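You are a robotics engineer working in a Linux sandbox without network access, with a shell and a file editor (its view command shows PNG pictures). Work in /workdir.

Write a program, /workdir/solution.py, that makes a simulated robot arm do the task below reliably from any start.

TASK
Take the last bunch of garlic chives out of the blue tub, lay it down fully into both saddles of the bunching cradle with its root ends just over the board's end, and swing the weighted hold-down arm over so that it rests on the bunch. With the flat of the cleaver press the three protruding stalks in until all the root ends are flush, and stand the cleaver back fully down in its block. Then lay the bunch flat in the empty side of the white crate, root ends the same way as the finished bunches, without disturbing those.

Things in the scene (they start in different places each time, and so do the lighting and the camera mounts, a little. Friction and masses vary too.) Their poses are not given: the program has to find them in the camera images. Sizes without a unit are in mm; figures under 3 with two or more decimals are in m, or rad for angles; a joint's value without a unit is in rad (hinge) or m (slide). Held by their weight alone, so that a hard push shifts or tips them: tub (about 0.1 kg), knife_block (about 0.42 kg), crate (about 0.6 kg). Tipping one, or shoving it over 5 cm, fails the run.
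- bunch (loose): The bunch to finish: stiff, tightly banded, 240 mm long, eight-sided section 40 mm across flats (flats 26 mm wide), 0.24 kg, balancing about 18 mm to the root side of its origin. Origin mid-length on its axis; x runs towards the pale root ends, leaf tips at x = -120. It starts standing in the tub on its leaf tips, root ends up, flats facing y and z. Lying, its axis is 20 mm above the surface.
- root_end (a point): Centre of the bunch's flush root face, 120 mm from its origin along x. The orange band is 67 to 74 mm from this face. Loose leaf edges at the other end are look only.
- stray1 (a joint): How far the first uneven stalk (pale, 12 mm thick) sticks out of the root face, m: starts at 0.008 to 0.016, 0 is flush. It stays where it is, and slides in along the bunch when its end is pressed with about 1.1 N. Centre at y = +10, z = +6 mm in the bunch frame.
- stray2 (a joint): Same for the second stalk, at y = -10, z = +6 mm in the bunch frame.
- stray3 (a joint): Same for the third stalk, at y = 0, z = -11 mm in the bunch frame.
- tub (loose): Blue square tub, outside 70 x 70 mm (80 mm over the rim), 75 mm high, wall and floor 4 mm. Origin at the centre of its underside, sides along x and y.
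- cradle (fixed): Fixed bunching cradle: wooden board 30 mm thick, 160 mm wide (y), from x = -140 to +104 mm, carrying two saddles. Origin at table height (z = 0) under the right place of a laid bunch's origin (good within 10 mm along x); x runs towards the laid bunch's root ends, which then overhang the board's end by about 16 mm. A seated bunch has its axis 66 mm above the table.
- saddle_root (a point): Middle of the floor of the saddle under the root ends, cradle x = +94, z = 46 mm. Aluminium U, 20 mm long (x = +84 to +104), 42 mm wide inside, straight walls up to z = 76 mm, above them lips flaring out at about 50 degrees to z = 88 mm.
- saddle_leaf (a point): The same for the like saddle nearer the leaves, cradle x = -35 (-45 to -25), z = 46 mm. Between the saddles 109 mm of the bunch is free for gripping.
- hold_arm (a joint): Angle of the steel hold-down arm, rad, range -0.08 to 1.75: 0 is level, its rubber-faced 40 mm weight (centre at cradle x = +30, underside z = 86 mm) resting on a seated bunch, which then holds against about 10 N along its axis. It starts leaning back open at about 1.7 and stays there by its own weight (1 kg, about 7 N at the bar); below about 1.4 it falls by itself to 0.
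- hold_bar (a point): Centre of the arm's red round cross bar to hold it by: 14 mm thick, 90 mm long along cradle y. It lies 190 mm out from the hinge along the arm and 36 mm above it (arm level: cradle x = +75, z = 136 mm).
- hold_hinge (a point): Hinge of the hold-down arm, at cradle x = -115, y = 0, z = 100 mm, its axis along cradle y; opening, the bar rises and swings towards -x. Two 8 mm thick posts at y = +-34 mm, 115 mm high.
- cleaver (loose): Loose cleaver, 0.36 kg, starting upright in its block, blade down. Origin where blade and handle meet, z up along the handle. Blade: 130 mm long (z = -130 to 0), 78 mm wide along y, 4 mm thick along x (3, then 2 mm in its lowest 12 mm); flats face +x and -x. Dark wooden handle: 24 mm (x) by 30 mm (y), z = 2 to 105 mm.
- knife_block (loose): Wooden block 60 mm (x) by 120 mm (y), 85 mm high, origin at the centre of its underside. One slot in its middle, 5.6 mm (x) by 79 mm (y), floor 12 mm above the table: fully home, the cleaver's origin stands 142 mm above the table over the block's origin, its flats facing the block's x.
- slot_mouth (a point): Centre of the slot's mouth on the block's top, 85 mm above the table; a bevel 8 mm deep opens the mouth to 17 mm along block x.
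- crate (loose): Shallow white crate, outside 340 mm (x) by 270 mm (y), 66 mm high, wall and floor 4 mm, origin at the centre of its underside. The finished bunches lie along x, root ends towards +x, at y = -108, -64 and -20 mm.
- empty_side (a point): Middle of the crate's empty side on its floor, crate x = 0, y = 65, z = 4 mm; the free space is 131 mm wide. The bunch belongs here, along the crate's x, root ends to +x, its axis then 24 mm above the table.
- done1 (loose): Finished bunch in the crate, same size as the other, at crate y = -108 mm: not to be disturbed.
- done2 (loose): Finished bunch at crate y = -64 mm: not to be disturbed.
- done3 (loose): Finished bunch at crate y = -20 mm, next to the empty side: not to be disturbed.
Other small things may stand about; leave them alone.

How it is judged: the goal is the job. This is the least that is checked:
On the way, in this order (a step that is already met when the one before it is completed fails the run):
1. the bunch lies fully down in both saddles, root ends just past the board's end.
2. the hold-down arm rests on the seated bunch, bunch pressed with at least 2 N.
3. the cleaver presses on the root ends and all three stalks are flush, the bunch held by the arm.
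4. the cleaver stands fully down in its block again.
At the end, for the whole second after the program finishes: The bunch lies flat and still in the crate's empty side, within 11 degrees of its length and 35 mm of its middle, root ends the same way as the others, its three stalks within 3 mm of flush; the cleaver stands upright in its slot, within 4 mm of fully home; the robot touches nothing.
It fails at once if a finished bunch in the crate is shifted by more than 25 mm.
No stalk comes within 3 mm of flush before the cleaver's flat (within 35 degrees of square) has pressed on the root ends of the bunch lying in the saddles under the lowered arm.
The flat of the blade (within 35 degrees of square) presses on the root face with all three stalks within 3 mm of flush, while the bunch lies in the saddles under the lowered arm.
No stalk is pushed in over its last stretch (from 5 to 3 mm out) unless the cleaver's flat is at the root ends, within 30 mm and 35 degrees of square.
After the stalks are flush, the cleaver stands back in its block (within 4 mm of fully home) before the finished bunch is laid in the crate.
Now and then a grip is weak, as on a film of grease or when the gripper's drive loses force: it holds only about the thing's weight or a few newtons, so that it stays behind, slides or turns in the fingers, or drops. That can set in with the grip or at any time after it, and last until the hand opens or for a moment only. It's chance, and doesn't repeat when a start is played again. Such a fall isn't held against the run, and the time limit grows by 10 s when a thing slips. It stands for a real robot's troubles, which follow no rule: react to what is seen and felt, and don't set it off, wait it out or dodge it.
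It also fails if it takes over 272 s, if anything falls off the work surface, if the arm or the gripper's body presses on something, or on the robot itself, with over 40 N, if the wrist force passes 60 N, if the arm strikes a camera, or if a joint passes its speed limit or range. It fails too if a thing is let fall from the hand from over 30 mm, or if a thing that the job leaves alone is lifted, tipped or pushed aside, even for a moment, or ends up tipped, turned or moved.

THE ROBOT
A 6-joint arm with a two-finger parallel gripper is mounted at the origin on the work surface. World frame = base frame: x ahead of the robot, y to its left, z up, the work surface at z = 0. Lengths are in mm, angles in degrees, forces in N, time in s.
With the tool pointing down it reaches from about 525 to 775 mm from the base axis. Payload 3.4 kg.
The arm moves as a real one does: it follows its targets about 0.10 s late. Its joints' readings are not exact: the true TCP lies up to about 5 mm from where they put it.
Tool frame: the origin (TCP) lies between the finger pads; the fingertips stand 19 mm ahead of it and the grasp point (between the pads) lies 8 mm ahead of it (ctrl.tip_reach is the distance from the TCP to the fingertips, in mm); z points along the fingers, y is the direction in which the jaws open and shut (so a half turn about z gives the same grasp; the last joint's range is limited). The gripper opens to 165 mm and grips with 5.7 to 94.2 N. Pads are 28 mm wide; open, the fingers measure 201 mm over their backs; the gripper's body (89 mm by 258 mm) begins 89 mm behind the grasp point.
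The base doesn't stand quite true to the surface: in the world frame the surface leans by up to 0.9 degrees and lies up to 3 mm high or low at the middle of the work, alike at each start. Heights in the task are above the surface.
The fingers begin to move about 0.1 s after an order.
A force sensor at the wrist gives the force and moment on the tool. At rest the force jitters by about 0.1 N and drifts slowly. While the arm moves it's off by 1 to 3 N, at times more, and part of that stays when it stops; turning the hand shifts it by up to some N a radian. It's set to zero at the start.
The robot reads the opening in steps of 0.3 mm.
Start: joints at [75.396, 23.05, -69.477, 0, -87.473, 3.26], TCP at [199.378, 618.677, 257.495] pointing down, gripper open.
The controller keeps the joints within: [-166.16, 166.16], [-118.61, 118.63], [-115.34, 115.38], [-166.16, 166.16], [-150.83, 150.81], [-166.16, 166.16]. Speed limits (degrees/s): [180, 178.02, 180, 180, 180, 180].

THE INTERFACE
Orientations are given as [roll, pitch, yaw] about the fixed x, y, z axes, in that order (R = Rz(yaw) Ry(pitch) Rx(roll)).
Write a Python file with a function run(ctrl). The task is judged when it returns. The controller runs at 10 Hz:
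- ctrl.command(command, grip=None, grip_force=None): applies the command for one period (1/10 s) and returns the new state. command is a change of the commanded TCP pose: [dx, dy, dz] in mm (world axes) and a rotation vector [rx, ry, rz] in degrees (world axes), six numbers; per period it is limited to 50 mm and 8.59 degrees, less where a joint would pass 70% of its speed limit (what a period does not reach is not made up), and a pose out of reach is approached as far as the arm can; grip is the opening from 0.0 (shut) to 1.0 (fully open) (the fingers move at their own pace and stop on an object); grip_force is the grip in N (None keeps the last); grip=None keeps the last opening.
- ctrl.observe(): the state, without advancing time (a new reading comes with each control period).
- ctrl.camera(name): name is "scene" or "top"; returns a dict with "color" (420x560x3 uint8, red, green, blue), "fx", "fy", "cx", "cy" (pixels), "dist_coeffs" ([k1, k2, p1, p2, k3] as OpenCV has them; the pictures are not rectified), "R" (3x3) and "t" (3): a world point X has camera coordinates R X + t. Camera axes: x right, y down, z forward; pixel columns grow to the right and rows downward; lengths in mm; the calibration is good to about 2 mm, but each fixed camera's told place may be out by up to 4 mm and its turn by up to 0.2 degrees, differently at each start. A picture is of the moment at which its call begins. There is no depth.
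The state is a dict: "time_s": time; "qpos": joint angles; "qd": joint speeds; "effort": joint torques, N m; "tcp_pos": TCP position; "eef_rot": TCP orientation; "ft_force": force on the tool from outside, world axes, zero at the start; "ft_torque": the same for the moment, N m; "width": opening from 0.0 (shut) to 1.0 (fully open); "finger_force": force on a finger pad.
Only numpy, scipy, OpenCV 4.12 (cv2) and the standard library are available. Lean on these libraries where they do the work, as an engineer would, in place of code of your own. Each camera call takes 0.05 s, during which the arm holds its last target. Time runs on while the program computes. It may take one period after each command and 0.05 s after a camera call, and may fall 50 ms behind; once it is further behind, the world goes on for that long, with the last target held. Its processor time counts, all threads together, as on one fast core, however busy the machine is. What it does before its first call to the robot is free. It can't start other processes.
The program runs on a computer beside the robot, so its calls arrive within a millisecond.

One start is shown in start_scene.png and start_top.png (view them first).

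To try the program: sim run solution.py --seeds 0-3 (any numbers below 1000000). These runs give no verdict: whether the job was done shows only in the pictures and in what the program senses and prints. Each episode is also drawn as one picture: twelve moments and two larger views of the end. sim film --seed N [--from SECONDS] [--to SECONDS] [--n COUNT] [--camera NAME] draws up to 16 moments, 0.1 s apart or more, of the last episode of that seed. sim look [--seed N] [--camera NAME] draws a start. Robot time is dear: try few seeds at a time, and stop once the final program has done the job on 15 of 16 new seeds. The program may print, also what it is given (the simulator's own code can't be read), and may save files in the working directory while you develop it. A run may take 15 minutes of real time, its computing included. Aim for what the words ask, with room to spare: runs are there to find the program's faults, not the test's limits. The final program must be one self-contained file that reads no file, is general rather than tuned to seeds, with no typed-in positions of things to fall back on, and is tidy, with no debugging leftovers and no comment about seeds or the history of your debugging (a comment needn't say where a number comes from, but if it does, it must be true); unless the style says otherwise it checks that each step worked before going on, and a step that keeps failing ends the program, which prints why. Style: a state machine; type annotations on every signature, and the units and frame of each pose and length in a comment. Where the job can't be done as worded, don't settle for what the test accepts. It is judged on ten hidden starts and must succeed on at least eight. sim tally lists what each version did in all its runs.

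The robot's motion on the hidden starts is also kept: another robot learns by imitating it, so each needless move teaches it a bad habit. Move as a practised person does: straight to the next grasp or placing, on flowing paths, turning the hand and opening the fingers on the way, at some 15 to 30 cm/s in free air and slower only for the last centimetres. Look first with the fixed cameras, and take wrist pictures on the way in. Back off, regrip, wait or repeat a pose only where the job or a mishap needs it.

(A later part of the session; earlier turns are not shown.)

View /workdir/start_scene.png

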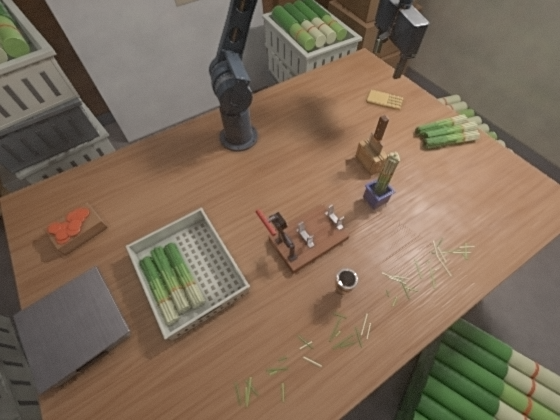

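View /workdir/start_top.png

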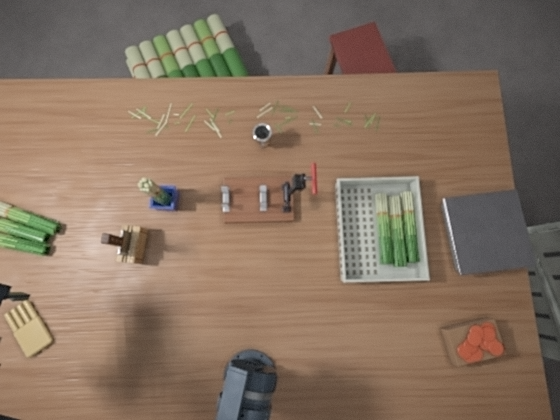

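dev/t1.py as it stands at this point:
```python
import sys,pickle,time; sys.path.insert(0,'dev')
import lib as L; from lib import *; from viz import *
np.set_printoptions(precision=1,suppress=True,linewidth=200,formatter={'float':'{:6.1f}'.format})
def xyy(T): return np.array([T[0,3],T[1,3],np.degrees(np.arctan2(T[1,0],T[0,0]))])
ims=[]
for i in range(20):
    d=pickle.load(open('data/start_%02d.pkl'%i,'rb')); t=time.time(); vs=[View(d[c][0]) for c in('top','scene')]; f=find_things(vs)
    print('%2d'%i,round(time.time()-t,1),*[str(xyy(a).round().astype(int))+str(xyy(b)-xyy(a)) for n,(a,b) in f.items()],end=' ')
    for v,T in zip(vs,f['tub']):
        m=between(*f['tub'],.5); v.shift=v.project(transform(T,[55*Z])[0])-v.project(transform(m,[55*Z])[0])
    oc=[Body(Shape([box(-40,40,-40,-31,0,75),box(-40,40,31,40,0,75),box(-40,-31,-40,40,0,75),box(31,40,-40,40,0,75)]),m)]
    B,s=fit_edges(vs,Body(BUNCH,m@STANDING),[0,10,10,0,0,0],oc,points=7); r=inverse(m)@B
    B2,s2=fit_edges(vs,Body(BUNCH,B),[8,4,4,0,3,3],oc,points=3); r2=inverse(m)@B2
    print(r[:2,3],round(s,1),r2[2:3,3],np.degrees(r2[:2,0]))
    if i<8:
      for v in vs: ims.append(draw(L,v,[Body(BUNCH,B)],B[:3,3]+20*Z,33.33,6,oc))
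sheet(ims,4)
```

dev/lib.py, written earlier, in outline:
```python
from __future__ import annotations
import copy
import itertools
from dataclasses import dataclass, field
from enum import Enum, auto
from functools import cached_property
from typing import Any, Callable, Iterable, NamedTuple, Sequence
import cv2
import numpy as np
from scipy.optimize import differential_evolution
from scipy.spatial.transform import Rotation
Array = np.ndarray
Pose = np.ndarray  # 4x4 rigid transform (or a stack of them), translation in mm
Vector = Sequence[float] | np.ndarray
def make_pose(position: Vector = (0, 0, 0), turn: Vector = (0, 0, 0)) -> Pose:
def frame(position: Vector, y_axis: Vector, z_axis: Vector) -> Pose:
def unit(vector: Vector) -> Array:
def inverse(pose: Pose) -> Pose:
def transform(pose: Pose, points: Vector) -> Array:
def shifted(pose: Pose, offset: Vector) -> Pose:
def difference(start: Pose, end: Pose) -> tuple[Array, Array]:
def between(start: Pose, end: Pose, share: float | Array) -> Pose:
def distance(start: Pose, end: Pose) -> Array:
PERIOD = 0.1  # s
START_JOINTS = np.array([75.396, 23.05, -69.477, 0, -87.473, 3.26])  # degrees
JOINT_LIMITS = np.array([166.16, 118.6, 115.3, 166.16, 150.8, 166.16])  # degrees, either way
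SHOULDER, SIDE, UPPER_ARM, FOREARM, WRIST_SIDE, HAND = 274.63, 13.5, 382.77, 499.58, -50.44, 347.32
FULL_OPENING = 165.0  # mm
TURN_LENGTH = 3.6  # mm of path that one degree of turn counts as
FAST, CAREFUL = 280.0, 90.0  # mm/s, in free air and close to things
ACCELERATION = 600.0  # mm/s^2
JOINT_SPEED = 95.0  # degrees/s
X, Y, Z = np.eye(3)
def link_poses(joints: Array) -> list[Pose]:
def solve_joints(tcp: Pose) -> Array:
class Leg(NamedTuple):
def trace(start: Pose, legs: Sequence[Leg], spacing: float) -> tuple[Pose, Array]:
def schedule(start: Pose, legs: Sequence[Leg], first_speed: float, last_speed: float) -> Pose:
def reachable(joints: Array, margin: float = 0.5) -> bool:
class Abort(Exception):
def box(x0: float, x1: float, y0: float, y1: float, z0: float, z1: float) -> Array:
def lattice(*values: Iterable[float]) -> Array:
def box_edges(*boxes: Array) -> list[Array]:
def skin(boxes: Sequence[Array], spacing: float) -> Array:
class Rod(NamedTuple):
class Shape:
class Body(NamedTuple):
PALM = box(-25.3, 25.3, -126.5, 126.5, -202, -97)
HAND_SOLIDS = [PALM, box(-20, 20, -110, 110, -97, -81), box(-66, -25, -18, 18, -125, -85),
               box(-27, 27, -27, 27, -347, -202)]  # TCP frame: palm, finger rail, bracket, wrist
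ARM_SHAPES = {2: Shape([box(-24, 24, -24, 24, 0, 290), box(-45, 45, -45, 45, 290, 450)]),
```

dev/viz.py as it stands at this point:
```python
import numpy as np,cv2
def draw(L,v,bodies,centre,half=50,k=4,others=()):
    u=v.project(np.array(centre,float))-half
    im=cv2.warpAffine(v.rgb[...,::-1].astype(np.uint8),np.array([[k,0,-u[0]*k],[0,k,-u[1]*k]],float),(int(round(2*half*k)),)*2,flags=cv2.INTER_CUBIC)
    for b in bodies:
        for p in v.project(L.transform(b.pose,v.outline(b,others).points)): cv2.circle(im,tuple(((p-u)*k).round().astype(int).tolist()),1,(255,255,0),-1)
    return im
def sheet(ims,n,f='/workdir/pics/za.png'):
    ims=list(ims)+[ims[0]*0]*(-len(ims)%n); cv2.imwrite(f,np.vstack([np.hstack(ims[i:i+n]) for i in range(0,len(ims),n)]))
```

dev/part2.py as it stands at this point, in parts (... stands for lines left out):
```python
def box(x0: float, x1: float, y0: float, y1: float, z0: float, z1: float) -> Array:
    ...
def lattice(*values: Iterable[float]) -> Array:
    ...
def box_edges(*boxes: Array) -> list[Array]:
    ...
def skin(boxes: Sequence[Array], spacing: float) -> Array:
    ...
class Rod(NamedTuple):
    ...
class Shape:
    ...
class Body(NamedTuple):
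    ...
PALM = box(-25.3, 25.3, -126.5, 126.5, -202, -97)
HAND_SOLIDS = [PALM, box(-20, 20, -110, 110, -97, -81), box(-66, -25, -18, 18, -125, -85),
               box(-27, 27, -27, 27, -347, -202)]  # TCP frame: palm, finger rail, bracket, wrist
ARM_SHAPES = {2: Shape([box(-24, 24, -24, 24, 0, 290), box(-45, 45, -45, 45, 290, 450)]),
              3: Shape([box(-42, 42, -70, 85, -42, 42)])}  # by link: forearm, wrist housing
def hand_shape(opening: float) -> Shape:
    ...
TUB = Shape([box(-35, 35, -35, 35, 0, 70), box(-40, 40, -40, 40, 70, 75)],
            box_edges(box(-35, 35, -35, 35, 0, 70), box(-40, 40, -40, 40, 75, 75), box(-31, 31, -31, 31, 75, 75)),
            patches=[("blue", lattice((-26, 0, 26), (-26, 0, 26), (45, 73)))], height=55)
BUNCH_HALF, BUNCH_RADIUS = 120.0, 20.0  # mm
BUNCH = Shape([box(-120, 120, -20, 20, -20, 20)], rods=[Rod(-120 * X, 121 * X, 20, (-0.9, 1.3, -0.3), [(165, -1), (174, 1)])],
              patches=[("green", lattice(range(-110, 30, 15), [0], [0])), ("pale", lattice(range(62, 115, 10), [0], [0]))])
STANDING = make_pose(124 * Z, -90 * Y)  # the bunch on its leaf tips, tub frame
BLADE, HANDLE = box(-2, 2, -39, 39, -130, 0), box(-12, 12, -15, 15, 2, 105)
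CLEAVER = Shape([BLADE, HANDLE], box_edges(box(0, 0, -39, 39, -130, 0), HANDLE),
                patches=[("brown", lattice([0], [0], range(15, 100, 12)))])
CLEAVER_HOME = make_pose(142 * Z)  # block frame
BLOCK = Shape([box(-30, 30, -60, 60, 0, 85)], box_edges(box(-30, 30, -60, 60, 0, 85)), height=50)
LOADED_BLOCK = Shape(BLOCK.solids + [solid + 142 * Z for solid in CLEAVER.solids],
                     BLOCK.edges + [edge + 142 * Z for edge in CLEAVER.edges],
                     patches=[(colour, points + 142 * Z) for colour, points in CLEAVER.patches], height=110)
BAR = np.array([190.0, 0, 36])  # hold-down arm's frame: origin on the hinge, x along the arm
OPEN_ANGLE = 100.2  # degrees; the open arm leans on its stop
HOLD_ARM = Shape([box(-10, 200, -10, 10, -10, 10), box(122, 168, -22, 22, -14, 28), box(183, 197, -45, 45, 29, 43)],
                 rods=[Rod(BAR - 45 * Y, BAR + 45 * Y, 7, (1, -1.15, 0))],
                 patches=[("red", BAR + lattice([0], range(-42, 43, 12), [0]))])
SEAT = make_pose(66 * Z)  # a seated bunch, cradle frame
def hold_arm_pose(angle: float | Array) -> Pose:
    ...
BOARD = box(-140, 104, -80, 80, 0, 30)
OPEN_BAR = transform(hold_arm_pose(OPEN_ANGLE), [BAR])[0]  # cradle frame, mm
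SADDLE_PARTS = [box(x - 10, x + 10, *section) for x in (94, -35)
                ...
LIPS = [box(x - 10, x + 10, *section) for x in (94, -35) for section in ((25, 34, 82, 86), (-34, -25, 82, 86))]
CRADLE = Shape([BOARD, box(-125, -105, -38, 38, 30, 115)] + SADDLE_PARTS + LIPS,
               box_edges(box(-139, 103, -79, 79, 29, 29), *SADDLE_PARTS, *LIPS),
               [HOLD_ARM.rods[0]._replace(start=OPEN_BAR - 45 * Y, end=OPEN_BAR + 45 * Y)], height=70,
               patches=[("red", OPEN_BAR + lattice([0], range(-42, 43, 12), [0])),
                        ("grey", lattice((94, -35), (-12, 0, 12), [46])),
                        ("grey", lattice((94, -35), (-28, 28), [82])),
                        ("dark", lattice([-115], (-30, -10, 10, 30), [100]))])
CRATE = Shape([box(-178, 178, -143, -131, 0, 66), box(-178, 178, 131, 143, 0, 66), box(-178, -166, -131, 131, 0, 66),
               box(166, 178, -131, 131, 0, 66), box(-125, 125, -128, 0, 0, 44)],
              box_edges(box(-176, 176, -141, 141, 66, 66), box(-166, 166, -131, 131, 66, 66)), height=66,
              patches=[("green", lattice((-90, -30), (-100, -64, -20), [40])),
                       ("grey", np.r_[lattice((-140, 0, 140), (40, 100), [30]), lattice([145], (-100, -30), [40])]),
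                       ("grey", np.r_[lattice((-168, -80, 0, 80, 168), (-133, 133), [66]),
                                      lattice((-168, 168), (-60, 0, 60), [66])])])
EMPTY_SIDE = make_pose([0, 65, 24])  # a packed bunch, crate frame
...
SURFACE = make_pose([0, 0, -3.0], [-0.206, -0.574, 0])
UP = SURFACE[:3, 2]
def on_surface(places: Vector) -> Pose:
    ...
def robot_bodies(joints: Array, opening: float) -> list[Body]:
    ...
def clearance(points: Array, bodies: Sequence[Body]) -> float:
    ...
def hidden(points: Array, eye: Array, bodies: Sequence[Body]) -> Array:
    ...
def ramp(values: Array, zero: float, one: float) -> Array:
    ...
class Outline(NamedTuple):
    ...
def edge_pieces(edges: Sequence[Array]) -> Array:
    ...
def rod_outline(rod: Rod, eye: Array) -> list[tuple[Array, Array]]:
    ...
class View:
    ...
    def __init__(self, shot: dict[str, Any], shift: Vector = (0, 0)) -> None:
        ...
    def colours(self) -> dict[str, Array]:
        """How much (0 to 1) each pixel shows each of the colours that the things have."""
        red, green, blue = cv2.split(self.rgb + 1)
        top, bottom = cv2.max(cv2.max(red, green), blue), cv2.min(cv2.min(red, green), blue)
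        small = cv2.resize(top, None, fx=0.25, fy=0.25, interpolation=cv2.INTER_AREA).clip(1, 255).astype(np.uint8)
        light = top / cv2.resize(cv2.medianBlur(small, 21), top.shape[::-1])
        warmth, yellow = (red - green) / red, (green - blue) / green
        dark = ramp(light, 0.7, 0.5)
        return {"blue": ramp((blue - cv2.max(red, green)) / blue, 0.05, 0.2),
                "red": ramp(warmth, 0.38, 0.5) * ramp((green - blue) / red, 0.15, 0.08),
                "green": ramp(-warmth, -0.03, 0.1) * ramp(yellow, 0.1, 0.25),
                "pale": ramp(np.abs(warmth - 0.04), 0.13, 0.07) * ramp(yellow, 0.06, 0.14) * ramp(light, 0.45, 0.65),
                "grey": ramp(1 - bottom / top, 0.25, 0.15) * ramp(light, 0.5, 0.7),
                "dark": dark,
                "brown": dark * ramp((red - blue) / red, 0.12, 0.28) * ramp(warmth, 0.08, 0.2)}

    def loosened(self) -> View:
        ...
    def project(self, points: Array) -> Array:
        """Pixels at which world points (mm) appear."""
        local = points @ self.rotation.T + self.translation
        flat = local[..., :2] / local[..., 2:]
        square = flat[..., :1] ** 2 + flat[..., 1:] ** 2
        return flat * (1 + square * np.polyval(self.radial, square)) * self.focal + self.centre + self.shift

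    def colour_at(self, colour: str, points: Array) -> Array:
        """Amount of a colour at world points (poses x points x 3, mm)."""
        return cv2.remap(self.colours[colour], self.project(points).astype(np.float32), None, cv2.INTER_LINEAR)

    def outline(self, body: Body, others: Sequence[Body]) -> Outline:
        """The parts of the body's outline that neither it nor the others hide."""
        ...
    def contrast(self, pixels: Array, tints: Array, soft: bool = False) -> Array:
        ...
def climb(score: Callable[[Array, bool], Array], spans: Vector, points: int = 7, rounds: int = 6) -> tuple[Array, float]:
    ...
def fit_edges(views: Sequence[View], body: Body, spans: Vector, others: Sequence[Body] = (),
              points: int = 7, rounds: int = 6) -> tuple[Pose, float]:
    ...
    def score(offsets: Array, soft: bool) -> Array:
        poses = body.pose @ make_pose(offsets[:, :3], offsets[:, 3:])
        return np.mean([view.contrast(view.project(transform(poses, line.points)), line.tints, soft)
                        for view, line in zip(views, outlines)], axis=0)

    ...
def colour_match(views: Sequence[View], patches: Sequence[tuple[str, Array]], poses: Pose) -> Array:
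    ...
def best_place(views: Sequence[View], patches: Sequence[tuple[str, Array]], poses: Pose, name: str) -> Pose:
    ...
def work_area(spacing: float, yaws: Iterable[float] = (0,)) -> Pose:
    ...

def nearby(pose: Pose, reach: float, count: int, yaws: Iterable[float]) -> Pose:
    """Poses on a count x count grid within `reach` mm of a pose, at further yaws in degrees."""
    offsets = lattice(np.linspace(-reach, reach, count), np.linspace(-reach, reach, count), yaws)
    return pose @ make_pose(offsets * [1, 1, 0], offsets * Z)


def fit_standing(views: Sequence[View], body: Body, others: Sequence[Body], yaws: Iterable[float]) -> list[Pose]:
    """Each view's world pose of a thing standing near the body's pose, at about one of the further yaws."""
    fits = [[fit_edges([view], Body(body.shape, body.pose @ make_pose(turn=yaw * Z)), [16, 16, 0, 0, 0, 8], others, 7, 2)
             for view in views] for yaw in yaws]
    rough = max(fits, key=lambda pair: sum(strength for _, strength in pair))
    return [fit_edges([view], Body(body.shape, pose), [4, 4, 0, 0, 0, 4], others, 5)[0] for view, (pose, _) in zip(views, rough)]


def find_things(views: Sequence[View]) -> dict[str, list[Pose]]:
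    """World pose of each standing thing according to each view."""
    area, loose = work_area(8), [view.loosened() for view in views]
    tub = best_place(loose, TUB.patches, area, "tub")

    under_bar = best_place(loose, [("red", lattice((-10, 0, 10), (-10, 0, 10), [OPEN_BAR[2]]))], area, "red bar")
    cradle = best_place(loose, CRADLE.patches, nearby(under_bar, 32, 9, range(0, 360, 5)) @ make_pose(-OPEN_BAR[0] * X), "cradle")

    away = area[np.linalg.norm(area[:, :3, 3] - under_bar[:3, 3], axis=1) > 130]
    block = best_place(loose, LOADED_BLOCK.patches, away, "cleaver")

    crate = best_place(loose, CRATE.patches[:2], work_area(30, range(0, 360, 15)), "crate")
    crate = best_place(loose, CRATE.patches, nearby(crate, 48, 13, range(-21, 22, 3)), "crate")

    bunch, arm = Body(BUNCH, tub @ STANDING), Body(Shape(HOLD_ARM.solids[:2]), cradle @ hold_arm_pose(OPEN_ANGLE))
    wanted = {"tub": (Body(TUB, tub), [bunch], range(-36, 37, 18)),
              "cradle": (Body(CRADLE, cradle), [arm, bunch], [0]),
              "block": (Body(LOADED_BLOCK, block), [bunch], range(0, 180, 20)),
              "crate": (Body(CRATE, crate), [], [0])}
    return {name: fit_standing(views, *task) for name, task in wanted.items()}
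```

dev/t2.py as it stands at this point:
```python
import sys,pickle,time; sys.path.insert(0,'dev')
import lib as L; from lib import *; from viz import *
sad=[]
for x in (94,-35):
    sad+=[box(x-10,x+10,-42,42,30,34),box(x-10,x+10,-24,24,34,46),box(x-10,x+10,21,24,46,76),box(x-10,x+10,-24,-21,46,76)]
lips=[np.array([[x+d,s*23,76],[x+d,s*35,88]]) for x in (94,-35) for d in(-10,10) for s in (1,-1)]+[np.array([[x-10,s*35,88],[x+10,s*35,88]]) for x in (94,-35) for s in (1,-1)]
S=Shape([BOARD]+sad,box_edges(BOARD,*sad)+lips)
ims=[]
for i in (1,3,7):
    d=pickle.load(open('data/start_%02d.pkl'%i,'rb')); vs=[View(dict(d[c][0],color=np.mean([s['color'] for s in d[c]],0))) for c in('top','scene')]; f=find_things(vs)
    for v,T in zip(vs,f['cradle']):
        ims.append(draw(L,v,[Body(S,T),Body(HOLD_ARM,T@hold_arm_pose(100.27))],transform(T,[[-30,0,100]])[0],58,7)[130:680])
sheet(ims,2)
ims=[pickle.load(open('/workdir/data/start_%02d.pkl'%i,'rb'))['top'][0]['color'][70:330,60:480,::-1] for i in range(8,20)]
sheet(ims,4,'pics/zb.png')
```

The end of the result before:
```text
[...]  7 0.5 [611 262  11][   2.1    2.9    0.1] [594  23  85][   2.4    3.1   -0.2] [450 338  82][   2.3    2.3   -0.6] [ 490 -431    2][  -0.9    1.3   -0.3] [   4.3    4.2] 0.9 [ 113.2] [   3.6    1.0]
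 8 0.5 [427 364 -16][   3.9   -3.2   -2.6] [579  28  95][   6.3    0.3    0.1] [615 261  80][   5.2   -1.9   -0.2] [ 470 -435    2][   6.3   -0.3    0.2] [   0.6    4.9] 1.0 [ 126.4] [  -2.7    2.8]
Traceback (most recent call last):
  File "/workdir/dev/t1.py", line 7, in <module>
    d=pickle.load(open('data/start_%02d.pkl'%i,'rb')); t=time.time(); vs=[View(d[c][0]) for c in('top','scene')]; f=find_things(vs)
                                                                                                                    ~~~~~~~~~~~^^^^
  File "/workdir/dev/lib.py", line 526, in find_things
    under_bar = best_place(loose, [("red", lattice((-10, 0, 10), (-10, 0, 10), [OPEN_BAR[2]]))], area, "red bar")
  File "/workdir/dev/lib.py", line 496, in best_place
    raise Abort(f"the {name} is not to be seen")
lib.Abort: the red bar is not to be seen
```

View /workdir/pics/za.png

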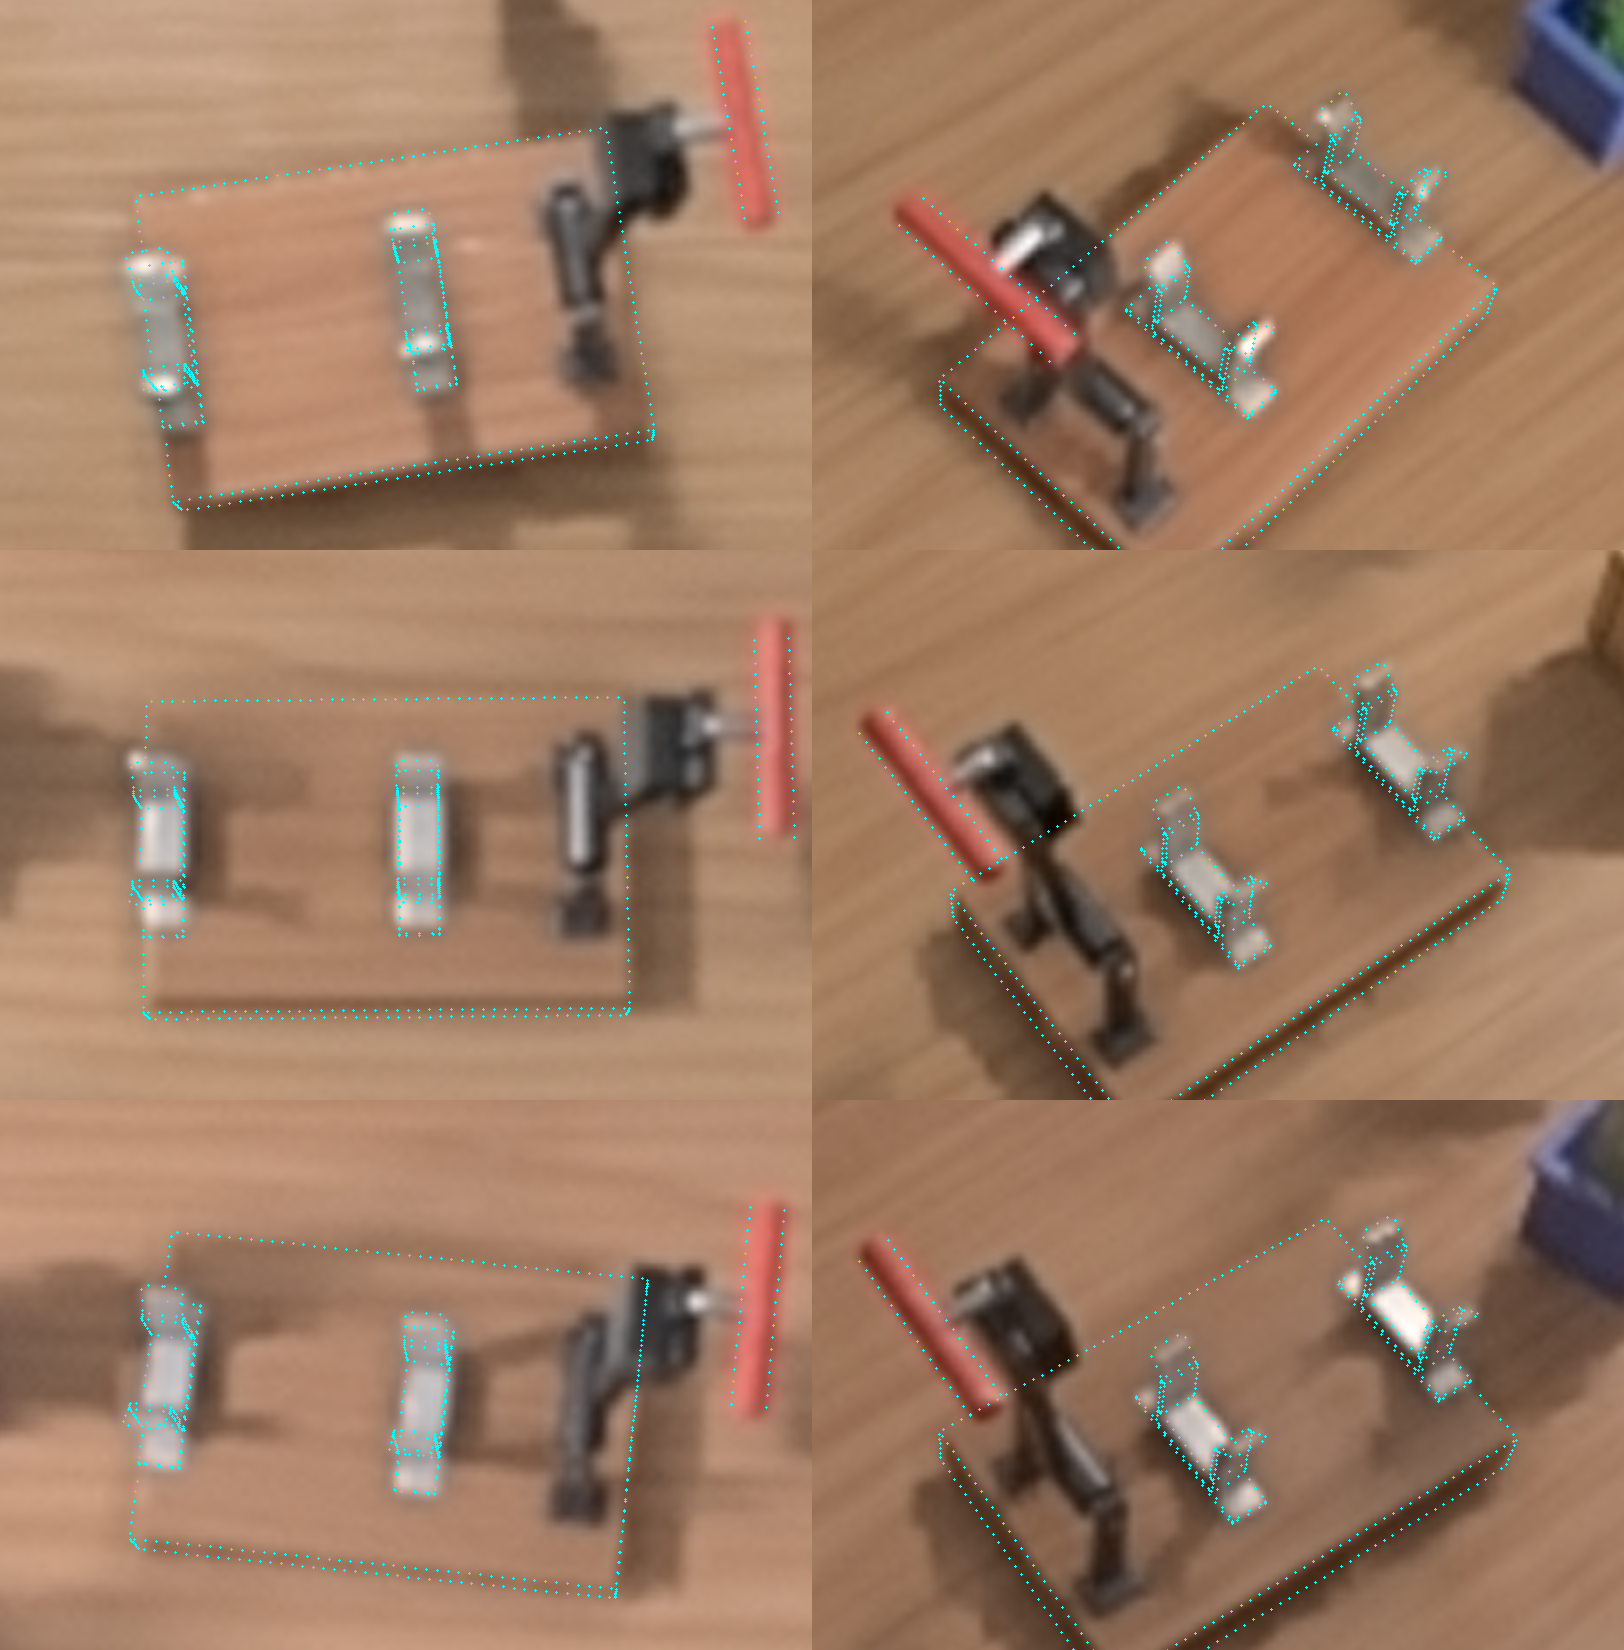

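```bash
cd /workdir; python3 - <<'E'
s=open('dev/part2.py').read()
s=s.replace('''ramp(warmth, 0.38, 0.5) * ramp((green - blue) / red, 0.15, 0.08)''','''ramp(warmth, 0.24, 0.36) * ramp((green - blue) / (red - green).clip(1), 0.32, 0.2)''')
s=s.replace('''        return np.mean([view.contrast(view.project(transform(poses, line.points)), line.tints, soft)
                        for view, line in zip(views, outlines)], axis=0)
''','''        strength = np.mean([view.contrast(view.project(transform(poses, line.points)), line.tints, soft)
                            for view, line in zip(views, outlines)], axis=0)
        return strength + colour_match(views, body.shape.patches, poses) if soft and body.shape.patches else strength
''')
s=s.replace("[16, 16, 0, 0, 0, 8], others, 7, 2)","[18, 18, 0, 0, 0, 8], others, 9, 2)")
open('dev/part2.py','w').write(s)
E
cat dev/core.py dev/part2.py > dev/lib.py;python3 dev/t1.py
```

```text
 0 0.8 [461 375  -3][  -9.8    4.1    6.7] [602 -13  82][  -8.2    1.7   -0.1] [641 292 103][  -6.3    0.4    0.5] [ 486 -402    3][  -7.5   -2.4    0.0] [  -4.6   -0.8] 1.0 [ 135.6] [  -1.2    0.7]
 1 0.8 [589 294   2][   3.5   -7.8   -0.9] [588  35  98][   7.6   -9.8    0.2] [422 396  82][   5.0   -7.7    0.5] [ 500 -419   -6][   4.9   -7.1   -0.1] [   1.4    0.5] 1.5 [ 124.0] [  -3.0   -1.2]
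 2 0.7 [628 279  -9][  -4.9    2.2    1.3] [579 -10  83][  -3.1    2.7    0.0] [449 353  86][  -5.1    1.9    1.3] [ 521 -429   -7][  -4.2    2.8    0.1] [  -0.0    6.5] 1.3 [ 122.0] [   0.0   -0.6]
 3 0.7 [427 366   9][  -0.2   -0.3    1.5] [566 -17  91][  -0.2    2.5   -0.1] [596 268  88][   0.8   -0.8    0.4] [ 496 -432   -8][   1.1    2.2    0.1] [  -4.9    8.3] 1.1 [ 128.4] [   1.2    0.5]
 4 0.7 [422 386  14][  -3.6    4.9    0.8] [613  -1  83][  -0.4    4.3    0.2] [615 293  89][   0.4    2.0    1.7] [ 485 -428   -3][   2.1   -0.1    0.2] [  -2.1    1.4] 0.8 [ 125.8] [  -1.6    2.1]
 5 0.7 [424 364 -19][  -0.7   -3.4    2.9] [592  20  86][  18.0   -1.1    0.1] [632 274  70][   7.9    6.3   16.6] [ 510 -441    6][   3.0   -2.6    0.3] [   4.0    5.2] 1.5 [ 122.8] [  -0.5   -0.5]
 6 0.7 [592 251   7][   4.8    2.3   -0.1] [588 -10  88][   4.7    3.3    0.1] [436 378  74][   5.0    0.5   -1.5] [ 492 -450   -6][   3.2    2.1    0.0] [  -0.3    2.9] 1.3 [ 133.9] [   0.0    1.1]
 7 0.7 [611 262  11][   2.2    2.9    0.2] [594  23  85][   2.4    3.3   -0.3] [450 338  82][   2.4    2.6   -0.9] [ 490 -431    2][  -0.7    1.1   -0.1] [  -5.5    2.4] 0.8 [ 135.4] [  -0.4   -0.3]
 8 0.7 [427 364 -16][   3.7   -3.1   -2.9] [579  28  94][   6.4    0.4    0.2] [615 261  80][   5.5   -2.5   -2.5] [ 470 -435    2][   6.2   -0.3    0.0] [   0.6    5.1] 1.0 [ 127.1] [  -2.5    2.6]
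 9 0.7 [619 274 -19][  -8.7    2.7    1.0] [603 -12  96][   8.4    3.5   -1.6] [460 392  74][  -6.3    3.9   -2.1] [ 519 -416    7][  -5.0    1.1    0.1] [   7.7    4.3] 1.2 [ 127.0] [  -0.9    0.7]
10 0.7 [410 380  -4][   1.7    4.6    1.6] [615 -18  84][   4.4    4.6   -0.4] [636 281 106][   9.5    2.9   -2.0] [ 478 -439   -3][   4.7    2.2    0.2] [  -2.5    1.2] 1.0 [ 129.6] [  -1.5    2.3]
11 0.8 [451 344  18][  -5.6   -6.8    7.7] [562   1  82][   4.0   -1.7   -0.5] [615 267  96][   4.7   -4.1    0.2] [ 491 -442    6][   2.9   -1.8    0.0] [  -1.5    7.4] 0.9 [ 116.3] [   2.6    2.0]
12 0.8 [635 251  14][   1.2   -4.8    1.7] [576  28  85][   6.4   -2.5   -0.1] [414 379  78][   9.0   -7.0   -1.5] [ 516 -418   -2][   3.1   -3.4   -0.1] [   3.1    0.7] 1.3 [ 127.0] [  -0.6    0.0]
13 0.8 [460 378  15][  -3.5   -3.7    2.5] [613  23  86][  -1.5   -0.9   -0.3] [641 267  74][  -1.7   -2.1    0.8] [ 522 -452    8][  -2.9   -0.5   -0.1] [   7.5    2.0] 1.3 [ 119.5] [  -0.8   -1.5]
14 0.8 [616 291  -1][   1.7   -0.4    0.3] [606  -4  97][   3.5    0.6   -0.6] [429 389  92][   3.7   -3.2    4.0] [ 460 -443   -6][   2.2   -0.2   -0.1] [  -0.8    4.9] 1.1 [ 116.2] [   1.0    0.3]
15 0.8 [407 385  -3][   3.4   -2.7    2.8] [594  23  84][  10.1   -2.9   -1.8] [627 280  44][   7.7   11.6  -14.2] [ 506 -433   -4][   0.2   -2.3   -0.3] [  -1.1    7.2] 1.5 [ 124.7] [  -0.7   -1.5]
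16 0.8 [630 254 -20][   3.6    5.3    3.3] [584  -7  88][  15.1    6.9   -1.0] [400 389  77][   7.6    2.3    0.7] [ 481 -419    3][   4.3    7.4    0.0] [   7.5    6.6] 1.3 [ 123.7] [  -2.3    0.3]
17 0.8 [585 266   9][   7.9   -5.1    1.8] [604 -15  88][   8.2   -4.0   -0.1] [419 370  77][   9.7   -8.8   -1.4] [ 504 -428   -3][   8.4   -6.3    0.1] [  -3.6   -4.7] 1.3 [ 131.7] [   1.4    1.2]
18 0.7 [597 266  -2][   5.4   -0.8    1.2] [584  15  83][   7.2   -0.2   -0.2] [433 379 100][   9.5   -4.7    7.8] [ 468 -432    2][   2.5   -0.7   -0.2] [   7.1   -1.1] 1.0 [ 128.5] [  -1.2    3.6]
19 0.8 [636 299  -7][  -3.4   -2.1    0.1] [587  30  83][  -4.9   -1.1   -0.1] [442 383  92][  -1.7    5.1   -6.7] [ 496 -425   -2][  -5.2   -4.3   -0.1] [  -3.6    0.0] 1.1 [ 117.2] [   0.4    1.1]
```

```bash
cd /workdir; python3 - <<'E'
s=open('dev/part2.py').read()
a=s.index('def fit_standing'); b=s.index('def find_things')
s=s[:a]+'''def fit_standing(views: Sequence[View], body: Body, others: Sequence[Body], yaws: Iterable[float]) -> list[Pose]:
    """Each view's world pose of a thing standing near the body's pose, at about one of the further yaws.

    The views are left shifted so that they agree on this thing, which helps with the next one.
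    """
    def refit(seen_in: Sequence[View], pose: Pose, reach: float, yaw: float, points: int, rounds: int) -> tuple[Pose, float]:
        return fit_edges(seen_in, Body(body.shape, pose), [reach, reach, 0, 0, 0, yaw], others, points, rounds)

    rough = sorted((refit(views, body.pose @ make_pose(turn=yaw * Z), 16, 8, 9, 2) for yaw in yaws), key=lambda fit: -fit[1])
    pose = max((refit(views, pose, 4, 5, 5, 4) for pose, _ in rough[:3]), key=lambda fit: fit[1])[0]
    middle = body.shape.height * Z
    for _ in range(2):
        for view in views:
            own = refit([view], pose, 4, 0, 5, 5)[0]
            view.shift = view.shift + view.project(transform(own, [middle])[0]) - view.project(transform(pose, [middle])[0])
        pose = refit(views, pose, 1, 2, 3, 5)[0]
    return [shifted(pose, view.level_move(transform(pose, [middle])[0], view.shift)) for view in views]


'''+s[b:]
s=s.replace('''    def colour_at(''','''    def level_move(self, point: Array, pixels: Array) -> Array:
        """The move along the surface (world frame, mm) that shifts a world point's image by the pixels."""
        axes = SURFACE[:3, :2].T
        return np.linalg.solve((self.project(point + axes) - self.project(point)).T, pixels) @ axes

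    def colour_at(''')
a=s.index('    wanted = {')
s=s[:a]+'''    middle = transform(crate, [CRATE.height * Z])[0]
    alone = [fit_edges([view], Body(CRATE, crate), [20, 20, 0, 0, 0, 6], points=11)[0] for view in views]
    crate = between(*alone, 0.5)
    for view, own in zip(views, alone):
        view.shift = view.project(transform(own, [CRATE.height * Z])[0]) - view.project(transform(crate, [CRATE.height * Z])[0])
    wanted = {"crate": (Body(CRATE, crate), [], [0]),
              "cradle": (Body(CRADLE, cradle), [arm, bunch], (-8, 0, 8)),
              "tub": (Body(TUB, tub), [bunch], range(-36, 37, 18)),
              "block": (Body(LOADED_BLOCK, block), [bunch], range(0, 180, 18))}
    return {name: fit_standing(views, *task) for name, task in wanted.items()}
'''
s=s.replace("    middle = transform(crate, [CRATE.height * Z])[0]\n","")
open('dev/part2.py','w').write(s)
E
cat dev/core.py dev/part2.py > dev/lib.py
cat > dev/t1.py <<'E'
import sys,pickle,time; sys.path.insert(0,'dev')
import lib as L; from lib import *; from viz import *
np.set_printoptions(precision=1,suppress=True,linewidth=200,formatter={'float':'{:5.1f}'.format})
def xyy(T): return np.array([T[0,3],T[1,3],np.degrees(np.arctan2(T[1,0],T[0,0]))])
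ims=[];E=[]
for i in range(20):
    d=pickle.load(open('data/start_%02d.pkl'%i,'rb')); t=time.time(); vs=[View(d[c][0]) for c in('top','scene')]; f=find_things(vs)
    print('%2d'%i,round(time.time()-t,1),*[str(xyy(a).round().astype(int))+str((xyy(b)-xyy(a))[:2]) for n,(a,b) in f.items()],end=' ')
    vs=[View(d[c][0]) for c in('top','scene')]
    for v,T in zip(vs,f['block']): ims.append(draw(L,v,[Body(LOADED_BLOCK,T)],transform(T,[110*Z])[0],33.33,3))
    for v,T in zip(vs,f['tub']):
        m=between(*f['tub'],.5); v.shift=v.project(transform(T,[55*Z])[0])-v.project(transform(m,[55*Z])[0])
    oc=[Body(Shape([box(-40,40,-40,-31,0,75),box(-40,40,31,40,0,75),box(-40,-31,-40,40,0,75),box(31,40,-40,40,0,75)]),m)]
    e=[]
    for tint,r in (((-.9,1.3,-.3),20),((0,0,0),20),((0,0,0),18),((-1.1,1.3,0),19)):
        S=Shape(BUNCH.solids,rods=[Rod(-40*X,123*X,r,tint)])
        B,s=fit_edges(vs,Body(S,m@STANDING),[0,8,8,0,0,0],oc,points=7); e.append((inverse(m)@B)[:2,3])
    S=Shape([],rods=[Rod(115*X,130*X,19,(.3,.5,.3))]); B,s=fit_edges(vs,Body(S,m@STANDING),[0,8,8,0,0,0],oc,points=7); e.append((inverse(m)@B)[:2,3])
    E.append(np.ravel(e)); print(E[-1])
    for v in vs: ims.append(draw(L,v,[Body(TUB,m),Body(BUNCH,m@STANDING)],transform(m,[120*Z])[0],33.33,3))
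print(np.mean(E,0),np.std(E,0))
sheet(ims,8)
E
python3 dev/t1.py
```

View /workdir/pics/za.png

```text
 0 1.3 [ 486 -402    3][ -7.7  -2.3] [602 -13  82][ -8.5   1.8] [460 378   2][ -9.2   2.0] [641 292 103][ -6.1   0.0] [ -2.3  -5.7   2.2  -2.8   2.0  -2.0  -9.2   1.7   0.2  -2.7]
 1 1.2 [ 500 -418   -6][  5.1  -7.4] [588  35  98][  7.6  -9.9] [588 294   1][  3.6  -7.8] [422 396  83][  5.2  -8.0] [  1.5  -0.0  -1.1   0.2   5.3  -0.5   3.3   1.0   0.0  -2.0]
 2 1.2 [ 521 -429   -7][ -4.3   2.5] [579 -10  83][ -3.3   2.7] [628 279  -8][ -5.1   1.9] [449 353  87][ -5.1   2.1] [ -5.5  -0.9  -0.9   0.3   1.4  -3.0   4.9   2.0  -1.3   0.7]
 3 1.2 [ 496 -433   -8][  0.9   2.3] [566 -17  91][  0.0   2.5] [427 366  10][ -0.2   0.5] [596 268  88][  0.9  -0.7] [  3.2 -11.9   2.0   4.5   2.5  -2.7  11.5   1.2   0.9   4.0]
 4 1.2 [ 485 -428   -3][  2.3  -0.0] [612   0  83][ -0.3   4.3] [422 386  14][ -4.0   5.6] [615 293  89][ -0.1   2.3] [ 10.1  -2.9   3.6  -1.9   2.7  -7.4   6.2  12.2   3.5  -2.1]
 5 1.2 [ 510 -441    6][  3.0  -2.6] [603  19  86][  6.4  -0.8] [424 364 -18][ -5.3  -0.3] [640 282  88][  0.0  -4.1] [  4.5   5.8   2.5   6.1   0.9   5.5   6.2   7.8   4.6   3.8]
 6 1.2 [ 492 -450   -6][  3.3   1.9] [588 -10  88][  4.6   3.6] [592 251   7][  4.8   2.4] [435 378  73][  6.1  -1.6] [ -0.6   1.4   2.3   3.8   3.6   6.6  -1.0   2.4   1.3   2.8]
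 7 1.2 [ 490 -431    2][ -0.7   1.4] [594  23  85][  2.6   3.3] [611 262  11][  2.1   3.2] [450 338  82][  2.4   2.1] [ -5.5   0.1  -0.0   0.7   0.5   1.7   5.4  11.4  -1.6   1.9]
 8 1.2 [ 470 -435    2][  6.6  -0.2] [579  27  95][  6.4   0.3] [425 365 -18][  6.2  -3.9] [615 260  79][  5.5  -2.7] [  3.6  -9.5   1.4   0.4   1.0   1.2  -6.9  -4.9   0.4   1.2]
 9 1.2 [ 519 -417    7][ -7.1   1.1] [615 -11  95][ -3.7   2.6] [619 274 -18][ -8.4   2.6] [460 392  72][ -6.7   3.5] [  8.0   2.3   2.5   2.0   4.8   2.7   8.6   3.4   2.8   2.0]
10 1.2 [ 478 -439   -3][  4.8   2.2] [615 -18  84][  5.0   4.8] [410 380  -3][  2.2   3.5] [638 290  94][  5.0   1.0] [ -2.5   0.9   2.8   3.1   2.5   3.6  -4.1   1.9   0.9   3.1]
11 1.2 [ 491 -442    6][  2.7  -2.0] [562   1  82][  5.3  -2.2] [451 344  19][  0.8  -4.6] [617 266  96][  2.7  -3.4] [  0.6   9.4  -1.0   2.2  -1.1  -6.0   6.3   3.0  -1.8   2.6]
12 1.2 [ 516 -418   -2][  3.2  -3.5] [576  29  84][  6.7  -2.7] [635 252  15][  1.6  -5.1] [414 379  77][  8.9  -6.7] [  1.6  -1.3   0.4   0.5   1.2   1.7   4.1  -1.8   0.4  -1.8]
13 1.2 [ 522 -452    8][ -4.8  -0.8] [613  23  86][ -1.1  -1.0] [460 378  16][ -2.7  -3.7] [640 267  74][ -1.4  -2.2] [  7.6  -0.2   2.5   0.5  -0.4   3.3  10.1  -0.2   1.9  -0.2]
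14 1.3 [ 460 -443   -6][  2.4  -0.3] [606  -4  96][  3.9   0.7] [616 291  -1][  1.8  -0.4] [429 389  94][  3.5  -1.6] [  4.6  -0.8  -1.3   0.5  -6.4  -5.2   6.2  -1.4  -0.9   0.6]
15 1.3 [ 506 -433   -4][  1.9  -2.4] [601  22  82][  4.5  -2.2] [407 385  -1][  3.8  -3.1] [637 292  91][  4.9  -4.8] [ -0.8   5.1  -2.8   1.4  -6.8 -12.2  -0.4   6.7  -3.9   3.7]
16 1.3 [ 481 -419    3][  4.6   7.5] [593  -8  87][  6.6   7.4] [630 254 -18][  4.1   5.2] [400 389  77][  7.9   2.8] [  6.5   4.9   1.4   4.4   2.2   5.8   7.4   5.6   2.5   3.7]
17 1.3 [ 505 -428   -2][  8.4  -6.6] [604 -15  88][  8.8  -4.2] [585 267  10][  7.9  -5.7] [419 370  76][  9.6  -9.5] [ -3.1  -5.7   2.8  -3.3   4.5  -6.2  -3.4  -3.8   1.5  -3.7]
18 1.2 [ 468 -432    2][  2.7  -1.0] [583  15  83][  7.5  -0.2] [596 265  -1][  5.4  -0.7] [433 379 102][  9.8  -3.5] [ 10.9  -7.4   3.6  -3.5  -3.2 -11.2   4.6   4.1   3.7  -3.1]
19 1.3 [ 496 -425   -2][ -5.3  -4.2] [587  30  82][ -4.8  -1.2] [636 300  -7][ -3.3  -2.2] [444 388  86][ -4.0   0.3] [ -3.5  -0.5   2.7  -0.3   2.6   0.6  -4.5  -0.2   0.4   1.5]
[  1.9  -0.8   1.3   0.9   1.0  -1.2   2.8   2.6   0.8   0.8] [  4.9   5.1   1.8   2.5   3.2   5.3   5.7   4.4   2.0   2.5]
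```

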